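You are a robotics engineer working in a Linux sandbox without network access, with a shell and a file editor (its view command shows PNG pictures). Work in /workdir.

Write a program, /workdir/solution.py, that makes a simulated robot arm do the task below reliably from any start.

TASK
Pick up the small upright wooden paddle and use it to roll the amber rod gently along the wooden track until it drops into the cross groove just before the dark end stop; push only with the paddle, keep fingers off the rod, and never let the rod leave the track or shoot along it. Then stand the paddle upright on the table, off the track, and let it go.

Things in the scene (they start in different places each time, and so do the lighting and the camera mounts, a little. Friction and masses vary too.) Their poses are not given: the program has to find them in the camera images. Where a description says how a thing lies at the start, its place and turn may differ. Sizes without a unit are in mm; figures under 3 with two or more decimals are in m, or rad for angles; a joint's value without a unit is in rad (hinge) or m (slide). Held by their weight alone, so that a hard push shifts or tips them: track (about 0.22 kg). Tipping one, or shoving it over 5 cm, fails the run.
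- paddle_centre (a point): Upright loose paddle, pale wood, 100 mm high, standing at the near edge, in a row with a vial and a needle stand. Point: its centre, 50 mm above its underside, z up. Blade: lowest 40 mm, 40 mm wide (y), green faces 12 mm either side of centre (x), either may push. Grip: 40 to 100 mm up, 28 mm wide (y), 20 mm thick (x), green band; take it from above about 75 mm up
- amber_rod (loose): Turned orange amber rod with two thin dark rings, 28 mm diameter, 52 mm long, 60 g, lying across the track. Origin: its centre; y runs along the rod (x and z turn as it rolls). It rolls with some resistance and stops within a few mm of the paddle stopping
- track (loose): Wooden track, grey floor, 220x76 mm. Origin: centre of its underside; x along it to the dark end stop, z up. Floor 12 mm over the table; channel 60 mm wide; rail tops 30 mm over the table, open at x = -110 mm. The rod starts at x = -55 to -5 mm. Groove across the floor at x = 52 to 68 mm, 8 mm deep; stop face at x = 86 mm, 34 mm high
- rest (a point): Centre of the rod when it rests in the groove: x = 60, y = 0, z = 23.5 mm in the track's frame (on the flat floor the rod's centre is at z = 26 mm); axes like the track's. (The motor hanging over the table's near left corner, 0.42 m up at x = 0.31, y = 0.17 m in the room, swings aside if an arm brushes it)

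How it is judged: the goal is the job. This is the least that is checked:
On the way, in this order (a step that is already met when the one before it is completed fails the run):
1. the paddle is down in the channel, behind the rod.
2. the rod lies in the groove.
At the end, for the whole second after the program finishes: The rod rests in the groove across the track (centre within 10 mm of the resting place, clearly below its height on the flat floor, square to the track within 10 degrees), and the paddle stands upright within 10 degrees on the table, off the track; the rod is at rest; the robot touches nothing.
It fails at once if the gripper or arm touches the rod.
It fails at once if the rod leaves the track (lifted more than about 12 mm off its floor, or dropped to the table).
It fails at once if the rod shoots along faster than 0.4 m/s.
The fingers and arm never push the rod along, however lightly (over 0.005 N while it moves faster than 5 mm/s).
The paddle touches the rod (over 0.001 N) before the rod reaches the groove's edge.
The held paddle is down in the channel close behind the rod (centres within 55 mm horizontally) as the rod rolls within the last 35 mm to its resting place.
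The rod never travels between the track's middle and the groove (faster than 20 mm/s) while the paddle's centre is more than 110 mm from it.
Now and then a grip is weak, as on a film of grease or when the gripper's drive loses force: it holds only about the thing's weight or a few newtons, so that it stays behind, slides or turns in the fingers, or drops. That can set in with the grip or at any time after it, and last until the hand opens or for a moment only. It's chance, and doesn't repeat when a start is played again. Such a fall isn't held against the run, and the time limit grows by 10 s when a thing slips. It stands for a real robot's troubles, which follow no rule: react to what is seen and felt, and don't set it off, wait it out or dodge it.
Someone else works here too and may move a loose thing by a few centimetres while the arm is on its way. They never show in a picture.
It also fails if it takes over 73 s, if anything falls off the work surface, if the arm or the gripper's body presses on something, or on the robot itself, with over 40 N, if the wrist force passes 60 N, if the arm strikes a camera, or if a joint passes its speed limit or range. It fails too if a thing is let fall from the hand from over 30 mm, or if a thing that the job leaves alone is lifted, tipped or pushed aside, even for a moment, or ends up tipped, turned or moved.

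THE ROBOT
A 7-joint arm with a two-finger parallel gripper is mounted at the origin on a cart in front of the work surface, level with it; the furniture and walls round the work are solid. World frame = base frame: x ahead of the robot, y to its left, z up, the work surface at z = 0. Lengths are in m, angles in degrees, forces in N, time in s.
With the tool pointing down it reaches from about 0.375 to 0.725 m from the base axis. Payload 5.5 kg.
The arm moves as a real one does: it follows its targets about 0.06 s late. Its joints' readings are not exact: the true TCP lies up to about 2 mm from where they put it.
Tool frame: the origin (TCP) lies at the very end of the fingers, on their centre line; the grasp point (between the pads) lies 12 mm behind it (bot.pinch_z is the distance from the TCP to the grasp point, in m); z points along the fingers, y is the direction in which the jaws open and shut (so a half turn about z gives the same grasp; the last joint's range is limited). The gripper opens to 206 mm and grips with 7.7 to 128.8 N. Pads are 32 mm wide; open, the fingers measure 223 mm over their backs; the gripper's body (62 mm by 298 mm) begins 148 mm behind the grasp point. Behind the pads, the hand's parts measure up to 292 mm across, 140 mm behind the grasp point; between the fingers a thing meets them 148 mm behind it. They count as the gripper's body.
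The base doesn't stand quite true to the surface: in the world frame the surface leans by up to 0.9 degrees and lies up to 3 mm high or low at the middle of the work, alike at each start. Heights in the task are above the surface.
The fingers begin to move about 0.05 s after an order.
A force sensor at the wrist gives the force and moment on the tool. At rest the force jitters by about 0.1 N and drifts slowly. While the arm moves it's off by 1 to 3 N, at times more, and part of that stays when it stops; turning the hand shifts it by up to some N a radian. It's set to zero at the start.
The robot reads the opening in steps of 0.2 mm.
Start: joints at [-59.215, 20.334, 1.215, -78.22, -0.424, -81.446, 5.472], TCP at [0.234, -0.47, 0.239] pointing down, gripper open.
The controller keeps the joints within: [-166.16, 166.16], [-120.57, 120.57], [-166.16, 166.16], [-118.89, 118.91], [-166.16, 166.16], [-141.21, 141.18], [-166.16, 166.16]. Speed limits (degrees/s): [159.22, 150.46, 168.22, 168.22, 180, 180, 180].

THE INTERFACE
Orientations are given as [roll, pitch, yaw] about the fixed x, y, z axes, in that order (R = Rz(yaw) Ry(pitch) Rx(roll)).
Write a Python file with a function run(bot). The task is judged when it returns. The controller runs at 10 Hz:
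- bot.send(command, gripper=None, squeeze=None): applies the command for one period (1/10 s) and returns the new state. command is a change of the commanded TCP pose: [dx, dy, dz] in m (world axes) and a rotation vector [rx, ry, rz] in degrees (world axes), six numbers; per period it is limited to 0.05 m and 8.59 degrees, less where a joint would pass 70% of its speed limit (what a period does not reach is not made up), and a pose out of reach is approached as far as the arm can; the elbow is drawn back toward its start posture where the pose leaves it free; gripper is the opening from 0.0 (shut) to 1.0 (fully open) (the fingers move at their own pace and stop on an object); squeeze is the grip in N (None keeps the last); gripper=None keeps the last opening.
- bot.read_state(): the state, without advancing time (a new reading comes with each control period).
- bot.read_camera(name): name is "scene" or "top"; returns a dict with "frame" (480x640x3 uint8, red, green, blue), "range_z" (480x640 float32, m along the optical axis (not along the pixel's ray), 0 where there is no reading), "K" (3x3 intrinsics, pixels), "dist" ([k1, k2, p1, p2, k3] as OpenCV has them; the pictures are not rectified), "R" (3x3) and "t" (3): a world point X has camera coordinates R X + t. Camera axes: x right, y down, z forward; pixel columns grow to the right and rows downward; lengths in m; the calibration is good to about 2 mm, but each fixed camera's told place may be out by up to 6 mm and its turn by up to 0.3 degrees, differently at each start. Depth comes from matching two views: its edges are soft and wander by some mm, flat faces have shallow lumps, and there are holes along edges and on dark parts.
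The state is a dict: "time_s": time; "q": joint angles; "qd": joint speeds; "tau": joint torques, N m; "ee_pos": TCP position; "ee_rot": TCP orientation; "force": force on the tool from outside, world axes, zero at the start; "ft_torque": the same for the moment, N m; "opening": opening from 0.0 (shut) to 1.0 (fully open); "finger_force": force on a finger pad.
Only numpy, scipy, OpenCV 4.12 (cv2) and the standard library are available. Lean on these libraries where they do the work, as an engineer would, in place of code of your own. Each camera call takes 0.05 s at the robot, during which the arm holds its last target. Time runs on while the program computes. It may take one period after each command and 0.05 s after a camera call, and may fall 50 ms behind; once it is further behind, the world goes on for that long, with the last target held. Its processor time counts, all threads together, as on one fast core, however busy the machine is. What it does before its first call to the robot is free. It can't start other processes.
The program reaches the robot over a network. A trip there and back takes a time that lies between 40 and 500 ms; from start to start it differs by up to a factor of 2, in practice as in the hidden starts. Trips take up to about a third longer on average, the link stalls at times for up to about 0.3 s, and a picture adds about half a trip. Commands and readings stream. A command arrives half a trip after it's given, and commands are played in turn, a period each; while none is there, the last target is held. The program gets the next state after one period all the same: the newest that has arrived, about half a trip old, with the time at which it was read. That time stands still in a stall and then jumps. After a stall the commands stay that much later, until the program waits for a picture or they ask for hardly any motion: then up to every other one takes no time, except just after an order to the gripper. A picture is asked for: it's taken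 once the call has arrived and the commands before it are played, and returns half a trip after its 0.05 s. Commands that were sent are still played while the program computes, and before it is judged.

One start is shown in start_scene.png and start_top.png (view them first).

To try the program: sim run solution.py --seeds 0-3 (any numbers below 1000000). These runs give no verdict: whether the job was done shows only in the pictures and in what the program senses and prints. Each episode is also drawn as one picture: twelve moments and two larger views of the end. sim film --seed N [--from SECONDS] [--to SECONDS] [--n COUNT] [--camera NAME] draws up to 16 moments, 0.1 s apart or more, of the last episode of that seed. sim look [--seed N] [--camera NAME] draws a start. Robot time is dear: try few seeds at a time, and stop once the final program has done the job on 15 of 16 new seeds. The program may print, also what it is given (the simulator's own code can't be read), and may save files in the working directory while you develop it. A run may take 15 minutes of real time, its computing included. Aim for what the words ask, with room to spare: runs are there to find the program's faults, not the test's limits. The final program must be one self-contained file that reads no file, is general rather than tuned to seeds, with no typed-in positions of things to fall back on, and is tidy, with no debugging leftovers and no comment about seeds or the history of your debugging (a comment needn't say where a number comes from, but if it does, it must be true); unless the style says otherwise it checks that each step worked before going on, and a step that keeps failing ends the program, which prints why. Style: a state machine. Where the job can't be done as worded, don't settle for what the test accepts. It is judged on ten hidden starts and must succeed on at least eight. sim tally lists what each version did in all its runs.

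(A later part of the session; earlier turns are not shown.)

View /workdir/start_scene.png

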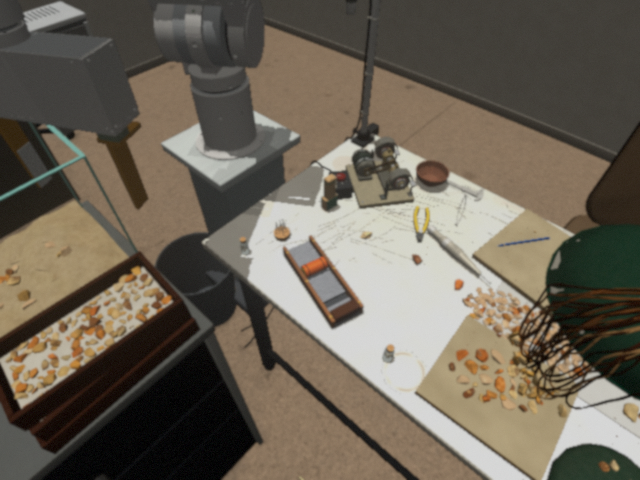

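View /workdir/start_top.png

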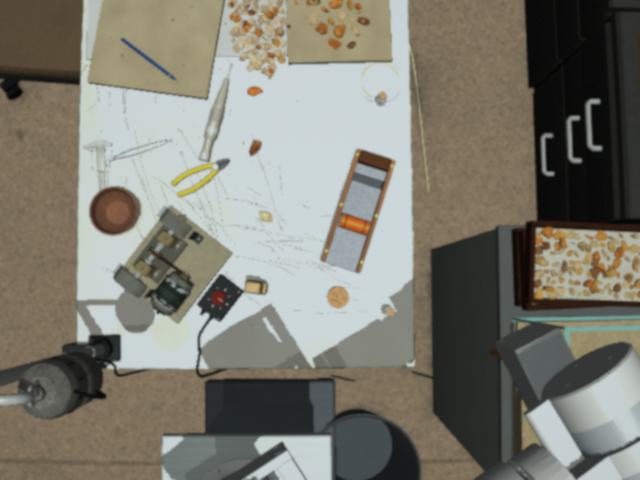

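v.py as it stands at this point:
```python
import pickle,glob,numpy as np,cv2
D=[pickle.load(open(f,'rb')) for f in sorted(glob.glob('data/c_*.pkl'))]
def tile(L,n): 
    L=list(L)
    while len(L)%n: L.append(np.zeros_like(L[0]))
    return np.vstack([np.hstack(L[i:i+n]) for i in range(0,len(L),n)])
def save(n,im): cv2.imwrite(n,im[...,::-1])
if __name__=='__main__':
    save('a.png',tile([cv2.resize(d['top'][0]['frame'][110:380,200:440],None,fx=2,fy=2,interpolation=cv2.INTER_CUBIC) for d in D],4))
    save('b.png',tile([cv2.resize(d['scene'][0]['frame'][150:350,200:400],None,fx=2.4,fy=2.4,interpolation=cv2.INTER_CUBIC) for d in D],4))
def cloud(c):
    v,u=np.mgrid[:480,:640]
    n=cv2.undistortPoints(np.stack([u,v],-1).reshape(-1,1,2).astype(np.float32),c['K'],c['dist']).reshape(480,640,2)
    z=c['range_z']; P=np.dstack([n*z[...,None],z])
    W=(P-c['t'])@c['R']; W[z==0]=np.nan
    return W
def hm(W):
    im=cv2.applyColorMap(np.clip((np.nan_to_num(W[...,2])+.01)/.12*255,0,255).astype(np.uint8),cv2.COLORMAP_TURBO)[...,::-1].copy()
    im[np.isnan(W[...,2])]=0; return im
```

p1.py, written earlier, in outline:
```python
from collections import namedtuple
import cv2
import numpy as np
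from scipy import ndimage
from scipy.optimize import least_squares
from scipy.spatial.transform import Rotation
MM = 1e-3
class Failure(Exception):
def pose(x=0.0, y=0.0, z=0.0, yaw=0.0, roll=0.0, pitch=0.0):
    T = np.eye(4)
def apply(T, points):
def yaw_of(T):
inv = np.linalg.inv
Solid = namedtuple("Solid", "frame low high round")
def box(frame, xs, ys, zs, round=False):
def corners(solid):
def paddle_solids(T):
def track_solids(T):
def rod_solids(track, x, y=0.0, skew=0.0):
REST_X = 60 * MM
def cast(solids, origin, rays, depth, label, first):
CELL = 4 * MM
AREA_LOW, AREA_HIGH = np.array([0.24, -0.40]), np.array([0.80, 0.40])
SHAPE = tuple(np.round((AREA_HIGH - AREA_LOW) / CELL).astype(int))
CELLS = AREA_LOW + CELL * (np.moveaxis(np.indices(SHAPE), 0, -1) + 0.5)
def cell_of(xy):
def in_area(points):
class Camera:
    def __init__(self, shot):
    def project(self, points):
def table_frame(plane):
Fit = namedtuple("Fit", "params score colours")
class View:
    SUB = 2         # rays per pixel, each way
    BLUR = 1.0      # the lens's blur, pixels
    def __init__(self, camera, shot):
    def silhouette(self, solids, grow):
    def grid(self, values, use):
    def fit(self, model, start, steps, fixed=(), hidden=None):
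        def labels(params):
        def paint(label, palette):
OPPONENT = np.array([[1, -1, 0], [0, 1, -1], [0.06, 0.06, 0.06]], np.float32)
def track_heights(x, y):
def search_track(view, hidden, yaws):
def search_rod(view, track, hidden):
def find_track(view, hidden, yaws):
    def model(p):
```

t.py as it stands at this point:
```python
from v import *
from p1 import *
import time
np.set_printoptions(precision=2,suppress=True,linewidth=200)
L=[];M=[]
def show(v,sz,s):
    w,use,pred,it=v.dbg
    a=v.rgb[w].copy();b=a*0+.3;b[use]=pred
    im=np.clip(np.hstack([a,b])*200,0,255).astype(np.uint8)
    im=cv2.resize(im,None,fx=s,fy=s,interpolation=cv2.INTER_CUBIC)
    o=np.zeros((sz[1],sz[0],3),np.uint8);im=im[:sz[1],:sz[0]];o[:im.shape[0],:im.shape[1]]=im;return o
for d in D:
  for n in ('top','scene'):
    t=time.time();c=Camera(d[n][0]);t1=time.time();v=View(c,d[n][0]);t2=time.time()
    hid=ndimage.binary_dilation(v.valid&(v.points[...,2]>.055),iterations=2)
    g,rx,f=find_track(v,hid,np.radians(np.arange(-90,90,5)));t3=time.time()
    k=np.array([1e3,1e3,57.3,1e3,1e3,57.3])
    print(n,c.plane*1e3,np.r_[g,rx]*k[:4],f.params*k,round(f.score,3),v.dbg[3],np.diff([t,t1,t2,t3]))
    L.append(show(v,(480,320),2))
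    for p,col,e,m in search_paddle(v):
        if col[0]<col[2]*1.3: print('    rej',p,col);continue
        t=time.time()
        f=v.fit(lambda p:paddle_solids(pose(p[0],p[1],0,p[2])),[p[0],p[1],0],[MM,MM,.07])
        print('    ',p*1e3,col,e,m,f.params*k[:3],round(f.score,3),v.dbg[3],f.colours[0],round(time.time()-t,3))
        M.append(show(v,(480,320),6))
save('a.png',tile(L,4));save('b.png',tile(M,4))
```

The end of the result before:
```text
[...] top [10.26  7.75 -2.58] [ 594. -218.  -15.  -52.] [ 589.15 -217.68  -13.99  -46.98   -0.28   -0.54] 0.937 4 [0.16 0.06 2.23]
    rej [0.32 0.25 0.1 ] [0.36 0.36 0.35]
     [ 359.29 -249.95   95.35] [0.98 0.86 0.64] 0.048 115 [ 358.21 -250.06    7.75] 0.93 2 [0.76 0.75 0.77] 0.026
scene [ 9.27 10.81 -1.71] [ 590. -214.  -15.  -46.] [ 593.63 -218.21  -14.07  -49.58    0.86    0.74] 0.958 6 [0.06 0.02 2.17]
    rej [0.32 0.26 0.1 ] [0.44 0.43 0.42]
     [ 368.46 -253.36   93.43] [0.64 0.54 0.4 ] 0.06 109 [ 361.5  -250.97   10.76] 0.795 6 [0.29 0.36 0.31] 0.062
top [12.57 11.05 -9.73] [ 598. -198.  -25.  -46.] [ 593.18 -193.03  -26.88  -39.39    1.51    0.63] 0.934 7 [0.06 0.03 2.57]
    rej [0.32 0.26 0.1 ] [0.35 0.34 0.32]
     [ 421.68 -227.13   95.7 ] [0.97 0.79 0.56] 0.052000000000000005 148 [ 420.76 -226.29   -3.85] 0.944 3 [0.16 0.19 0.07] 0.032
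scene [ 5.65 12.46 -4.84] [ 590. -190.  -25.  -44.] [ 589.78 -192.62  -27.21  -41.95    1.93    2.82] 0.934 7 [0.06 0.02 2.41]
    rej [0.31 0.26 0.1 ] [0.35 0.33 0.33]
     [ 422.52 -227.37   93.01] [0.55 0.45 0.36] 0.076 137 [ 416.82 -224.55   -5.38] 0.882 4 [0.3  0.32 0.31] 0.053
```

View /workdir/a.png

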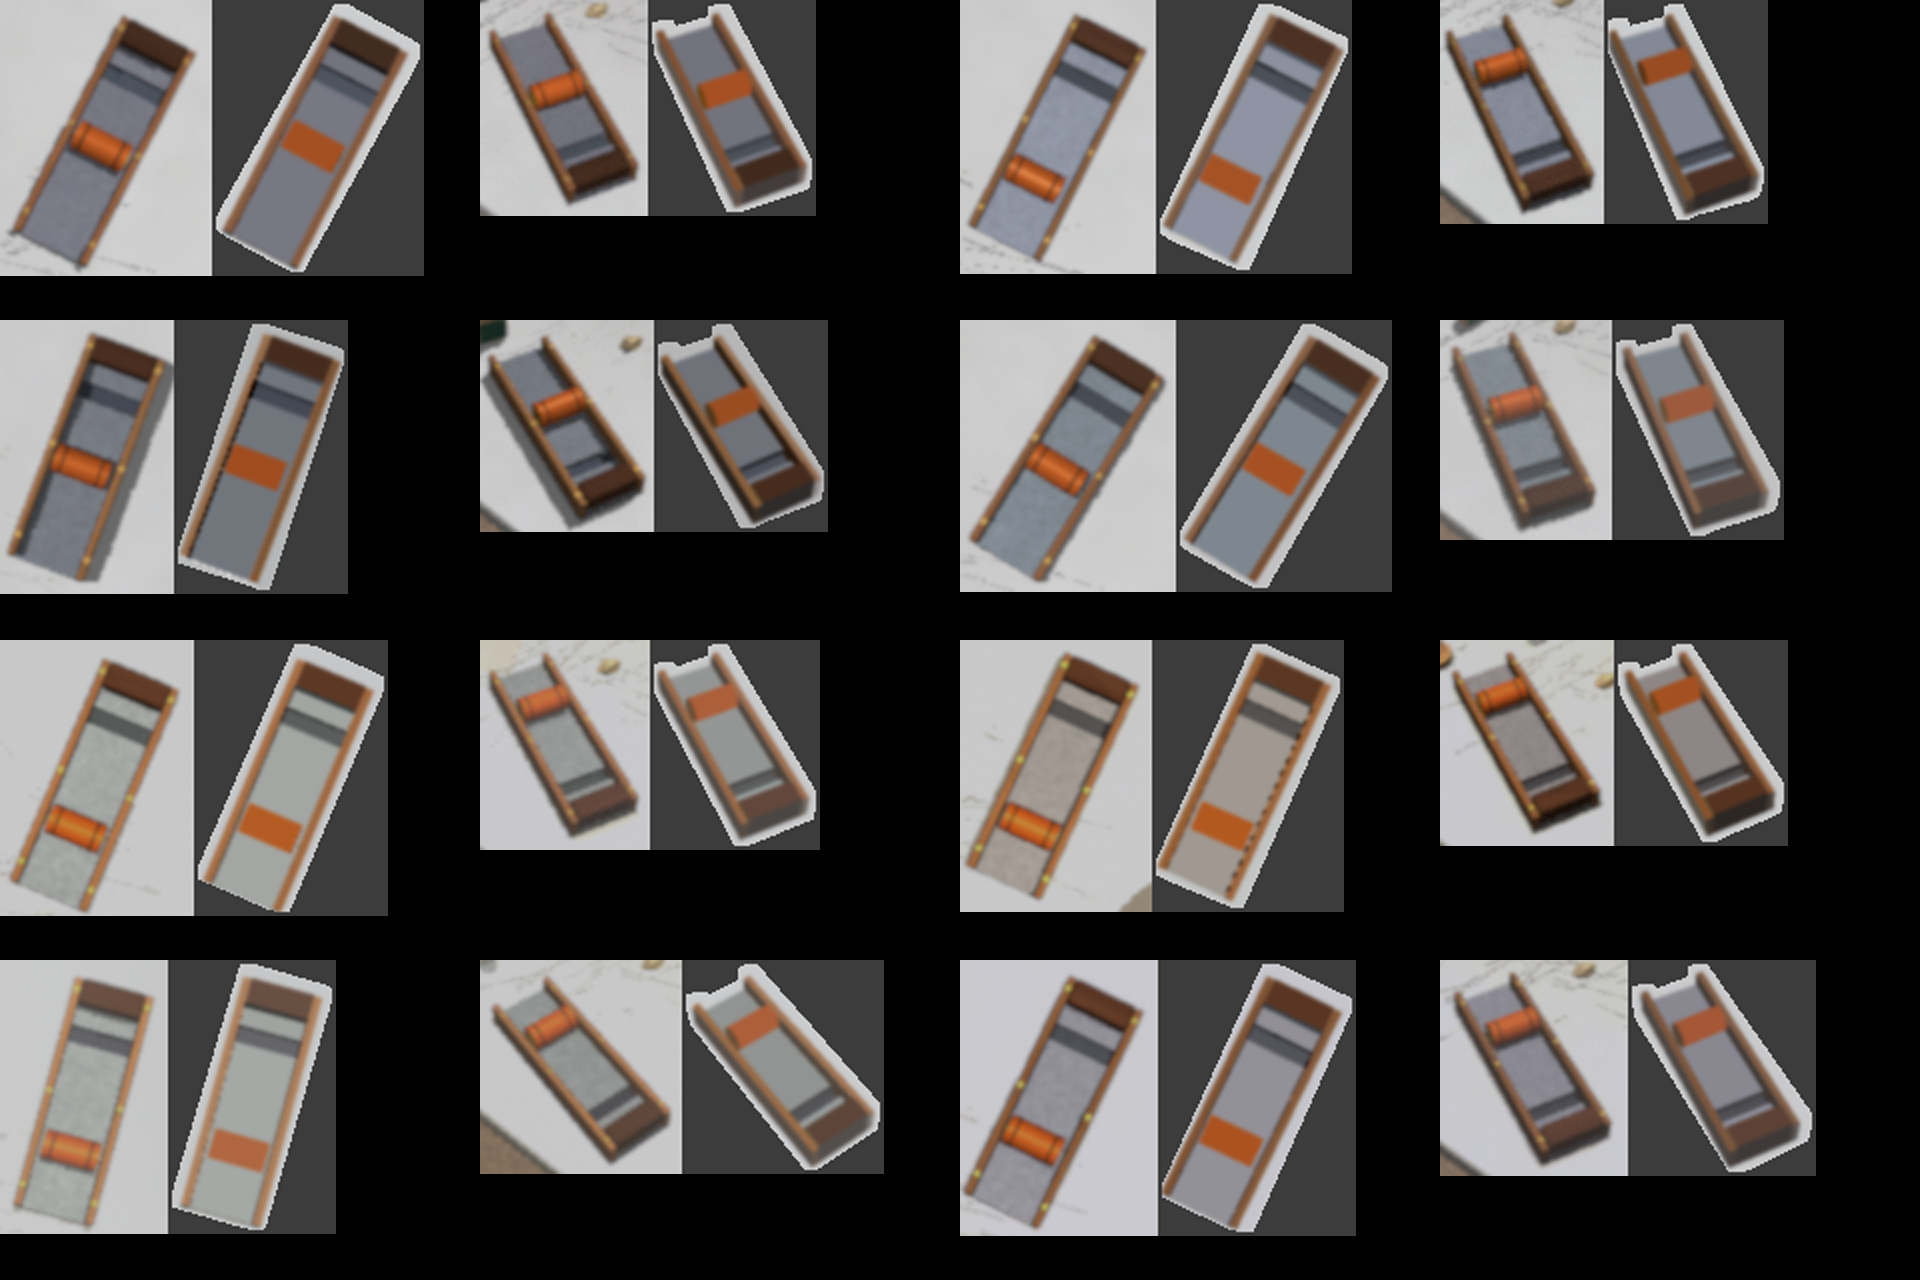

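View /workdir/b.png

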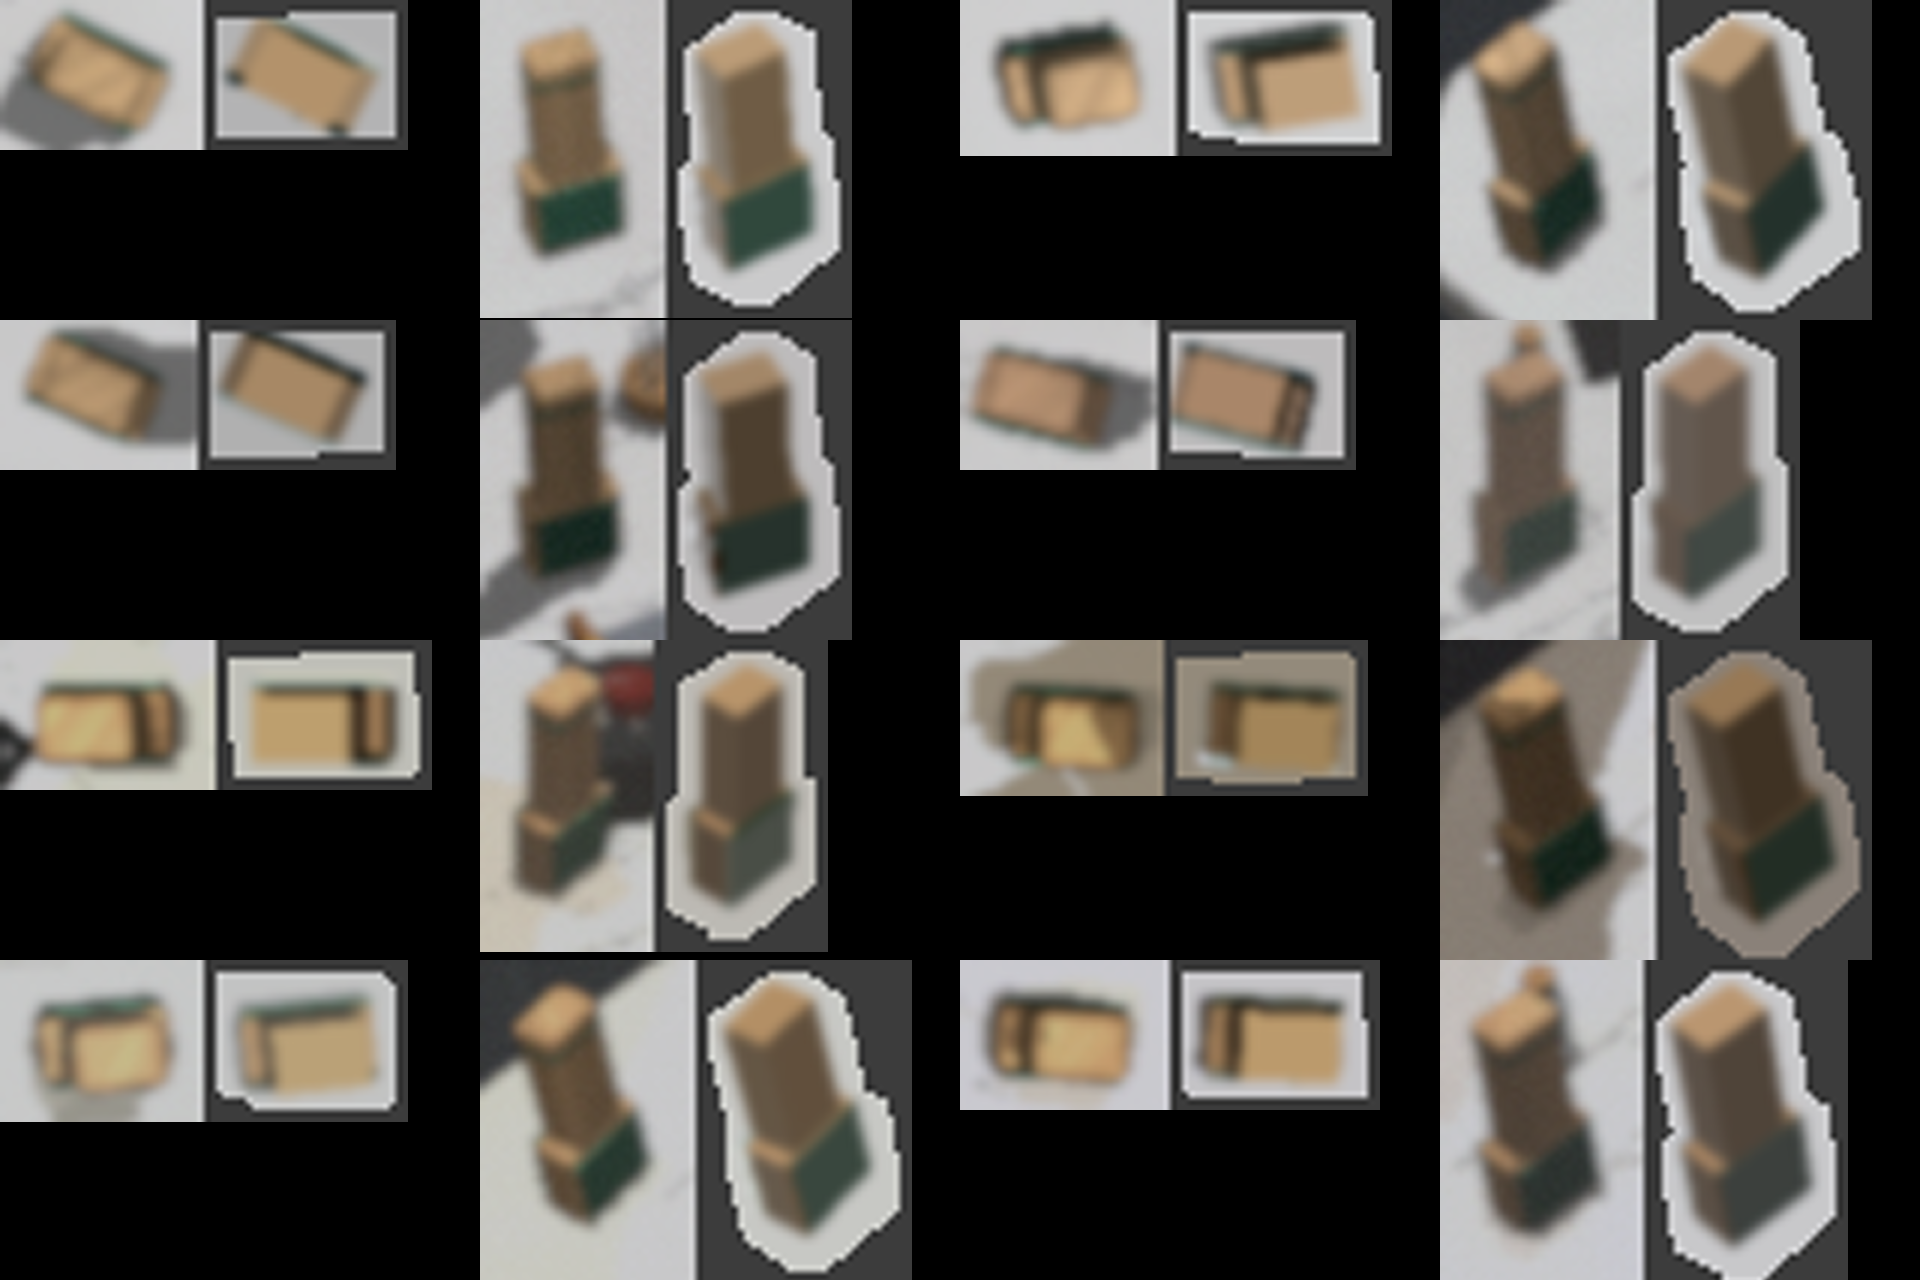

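```bash
cd /workdir; cat > t2.py <<'E'
from v import *
from p1 import *
import time,cProfile,pstats
np.set_printoptions(precision=2,suppress=True,linewidth=200)
R={'top':[],'scene':[]};L=[]
for d in D:
  for n in ('top','scene'):
    c=Camera(d[n][0]);v=View(c,d[n][0])
    hid=ndimage.binary_dilation(v.valid&(v.points[...,2]>.055),iterations=2)
    if d is D[0] and n=='scene':
        cProfile.run("find_track(v,hid,np.radians(np.arange(-90,90,5)))",'prof');pstats.Stats('prof').sort_stats('tottime').print_stats(8)
    g,rx,f=find_track(v,hid,np.radians(np.arange(-35,-10,5)))
    def model(p):
        T=pose(p[0],p[1],0,p[2]);a,b,c,e,w=p[6:]
        return rod_solids(T,*p[3:6])+[box(T, (a, b), (30, w), (0, 30)), box(T, (a, b), (-w, -30), (0, 30)),
            box(T, (86, c), (-30, 30), (0, e)), box(T, (a, 52), (-30, 30), (0, 12)),
            box(T, (52, 68), (-30, 30), (0, 4)), box(T, (68, 86), (-30, 30), (0, 12))]
    f=v.fit(model,np.r_[f.params,-110,108,108,34,38],[MM,MM,.012,MM,MM,.04,1,1,1,1,1],hidden=hid)
    print(n,f.params*[1e3,1e3,57.3,1e3,1e3,57.3,1,1,1,1,1],f.score)
    T=pose(*f.params[:2],0,f.params[2])
    g=np.mgrid[-50:50:.25,-125:125:.25]*MM
    uv=c.project(apply(T,np.stack([g[1],g[0],g[0]*0+.03],-1))).reshape(400,1000,2).astype(np.float32)
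    if d in D[:0]: pass
    L.append(cv2.remap(d[n][0]['frame'],uv,None,cv2.INTER_CUBIC))
save('a.png',tile(L[:8],2))
E
sed -i '/if d in D/d' t2.py; OMP_NUM_THREADS=1 python3 t2.py
```

View /workdir/a.png

```text
top [ 605.6  -171.39  -28.35   -5.21    0.23   -0.03 -108.62  109.24  107.97   39.21   36.85] 0.9610628504276566
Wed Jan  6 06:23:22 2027    prof

         19936 function calls in 2.190 seconds

   Ordered by: internal time
   List reduced from 192 to 8 due to restriction <8>

   ncalls  tottime  percall  cumtime  percall filename:lineno(function)
      180    1.660    0.009    1.660    0.009 {filter2D}
       66    0.218    0.003    0.304    0.005 /workdir/p1.py:71(cast)
       65    0.054    0.001    0.074    0.001 /workdir/p1.py:204(paint)
      962    0.044    0.000    0.044    0.000 {method 'reduce' of 'numpy.ufunc' objects}
        1    0.027    0.027    1.735    1.735 /workdir/p1.py:243(search_track)
        1    0.024    0.024    0.453    0.453 /workdir/p1.py:173(fit)
      169    0.017    0.000    0.024    0.000 /workdir/p1.py:19(pose)
      492    0.014    0.000    0.014    0.000 {method 'argmax' of 'numpy.ndarray' objects}


scene [ 611.47 -178.92  -28.3    -5.31    1.61    1.43 -106.15  110.9   110.61   24.48   37.45] 0.9662300175279226
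top [ 617.08 -209.57  -27.61  -44.85    1.96   -0.28 -109.23  107.66  108.74   30.24   36.79] 0.952920769275866
scene [ 617.71 -205.46  -27.61  -45.11    2.72    1.16 -108.17  109.53  109.45   29.08   37.31] 0.9543474174077458
top [ 581.09 -189.75  -22.46  -11.01    1.47   -0.5  -108.24  107.8   108.13   29.65   37.33] 0.9364819115321459
scene [ 576.36 -189.73  -22.38  -11.5     1.86    2.41 -106.26  109.2   109.77   31.59   37.61] 0.9276300751231209
top [ 611.94 -193.06  -31.42  -13.86    1.81    0.91 -109.76  107.8   108.15   31.72   37.47] 0.9550561815178883
scene [ 606.22 -192.37  -31.45  -16.86    2.35    1.45 -109.67  108.76  109.56   32.71   38.02] 0.9418947179790368
top [ 584.09 -167.72  -24.77  -43.9     0.41   -1.   -109.81  107.82  108.23   31.72   37.34] 0.9447280217139761
scene [ 585.39 -172.11  -24.38  -45.24    1.26    1.37 -108.99  108.77  108.68   31.44   37.43] 0.9464001408535619
top [ 538.85 -171.27  -25.97  -52.08   -0.81    1.53 -108.97  107.65  107.21   37.01   37.66] 0.915262486909276
scene [ 541.58 -175.78  -25.65  -53.75    0.94    2.92 -106.84  109.24  107.97   28.78   37.42] 0.9375435987599927
top [ 589.42 -217.77  -13.98  -47.31   -0.27   -0.42 -109.13  109.49  107.65   39.82   37.09] 0.9442018801706731
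scene [ 593.27 -218.07  -14.    -49.04    0.67    0.53 -107.58  108.98  107.97   30.88   37.3 ] 0.9639860068844027
top [ 594.03 -193.45  -26.9   -40.38    1.66    0.25 -109.64  108.58  107.87   34.85   37.29] 0.9367319445730631
scene [ 589.64 -192.55  -27.18  -41.49    1.8     2.07 -108.66  109.42  108.45   31.7    37.33] 0.9348175616025556
```

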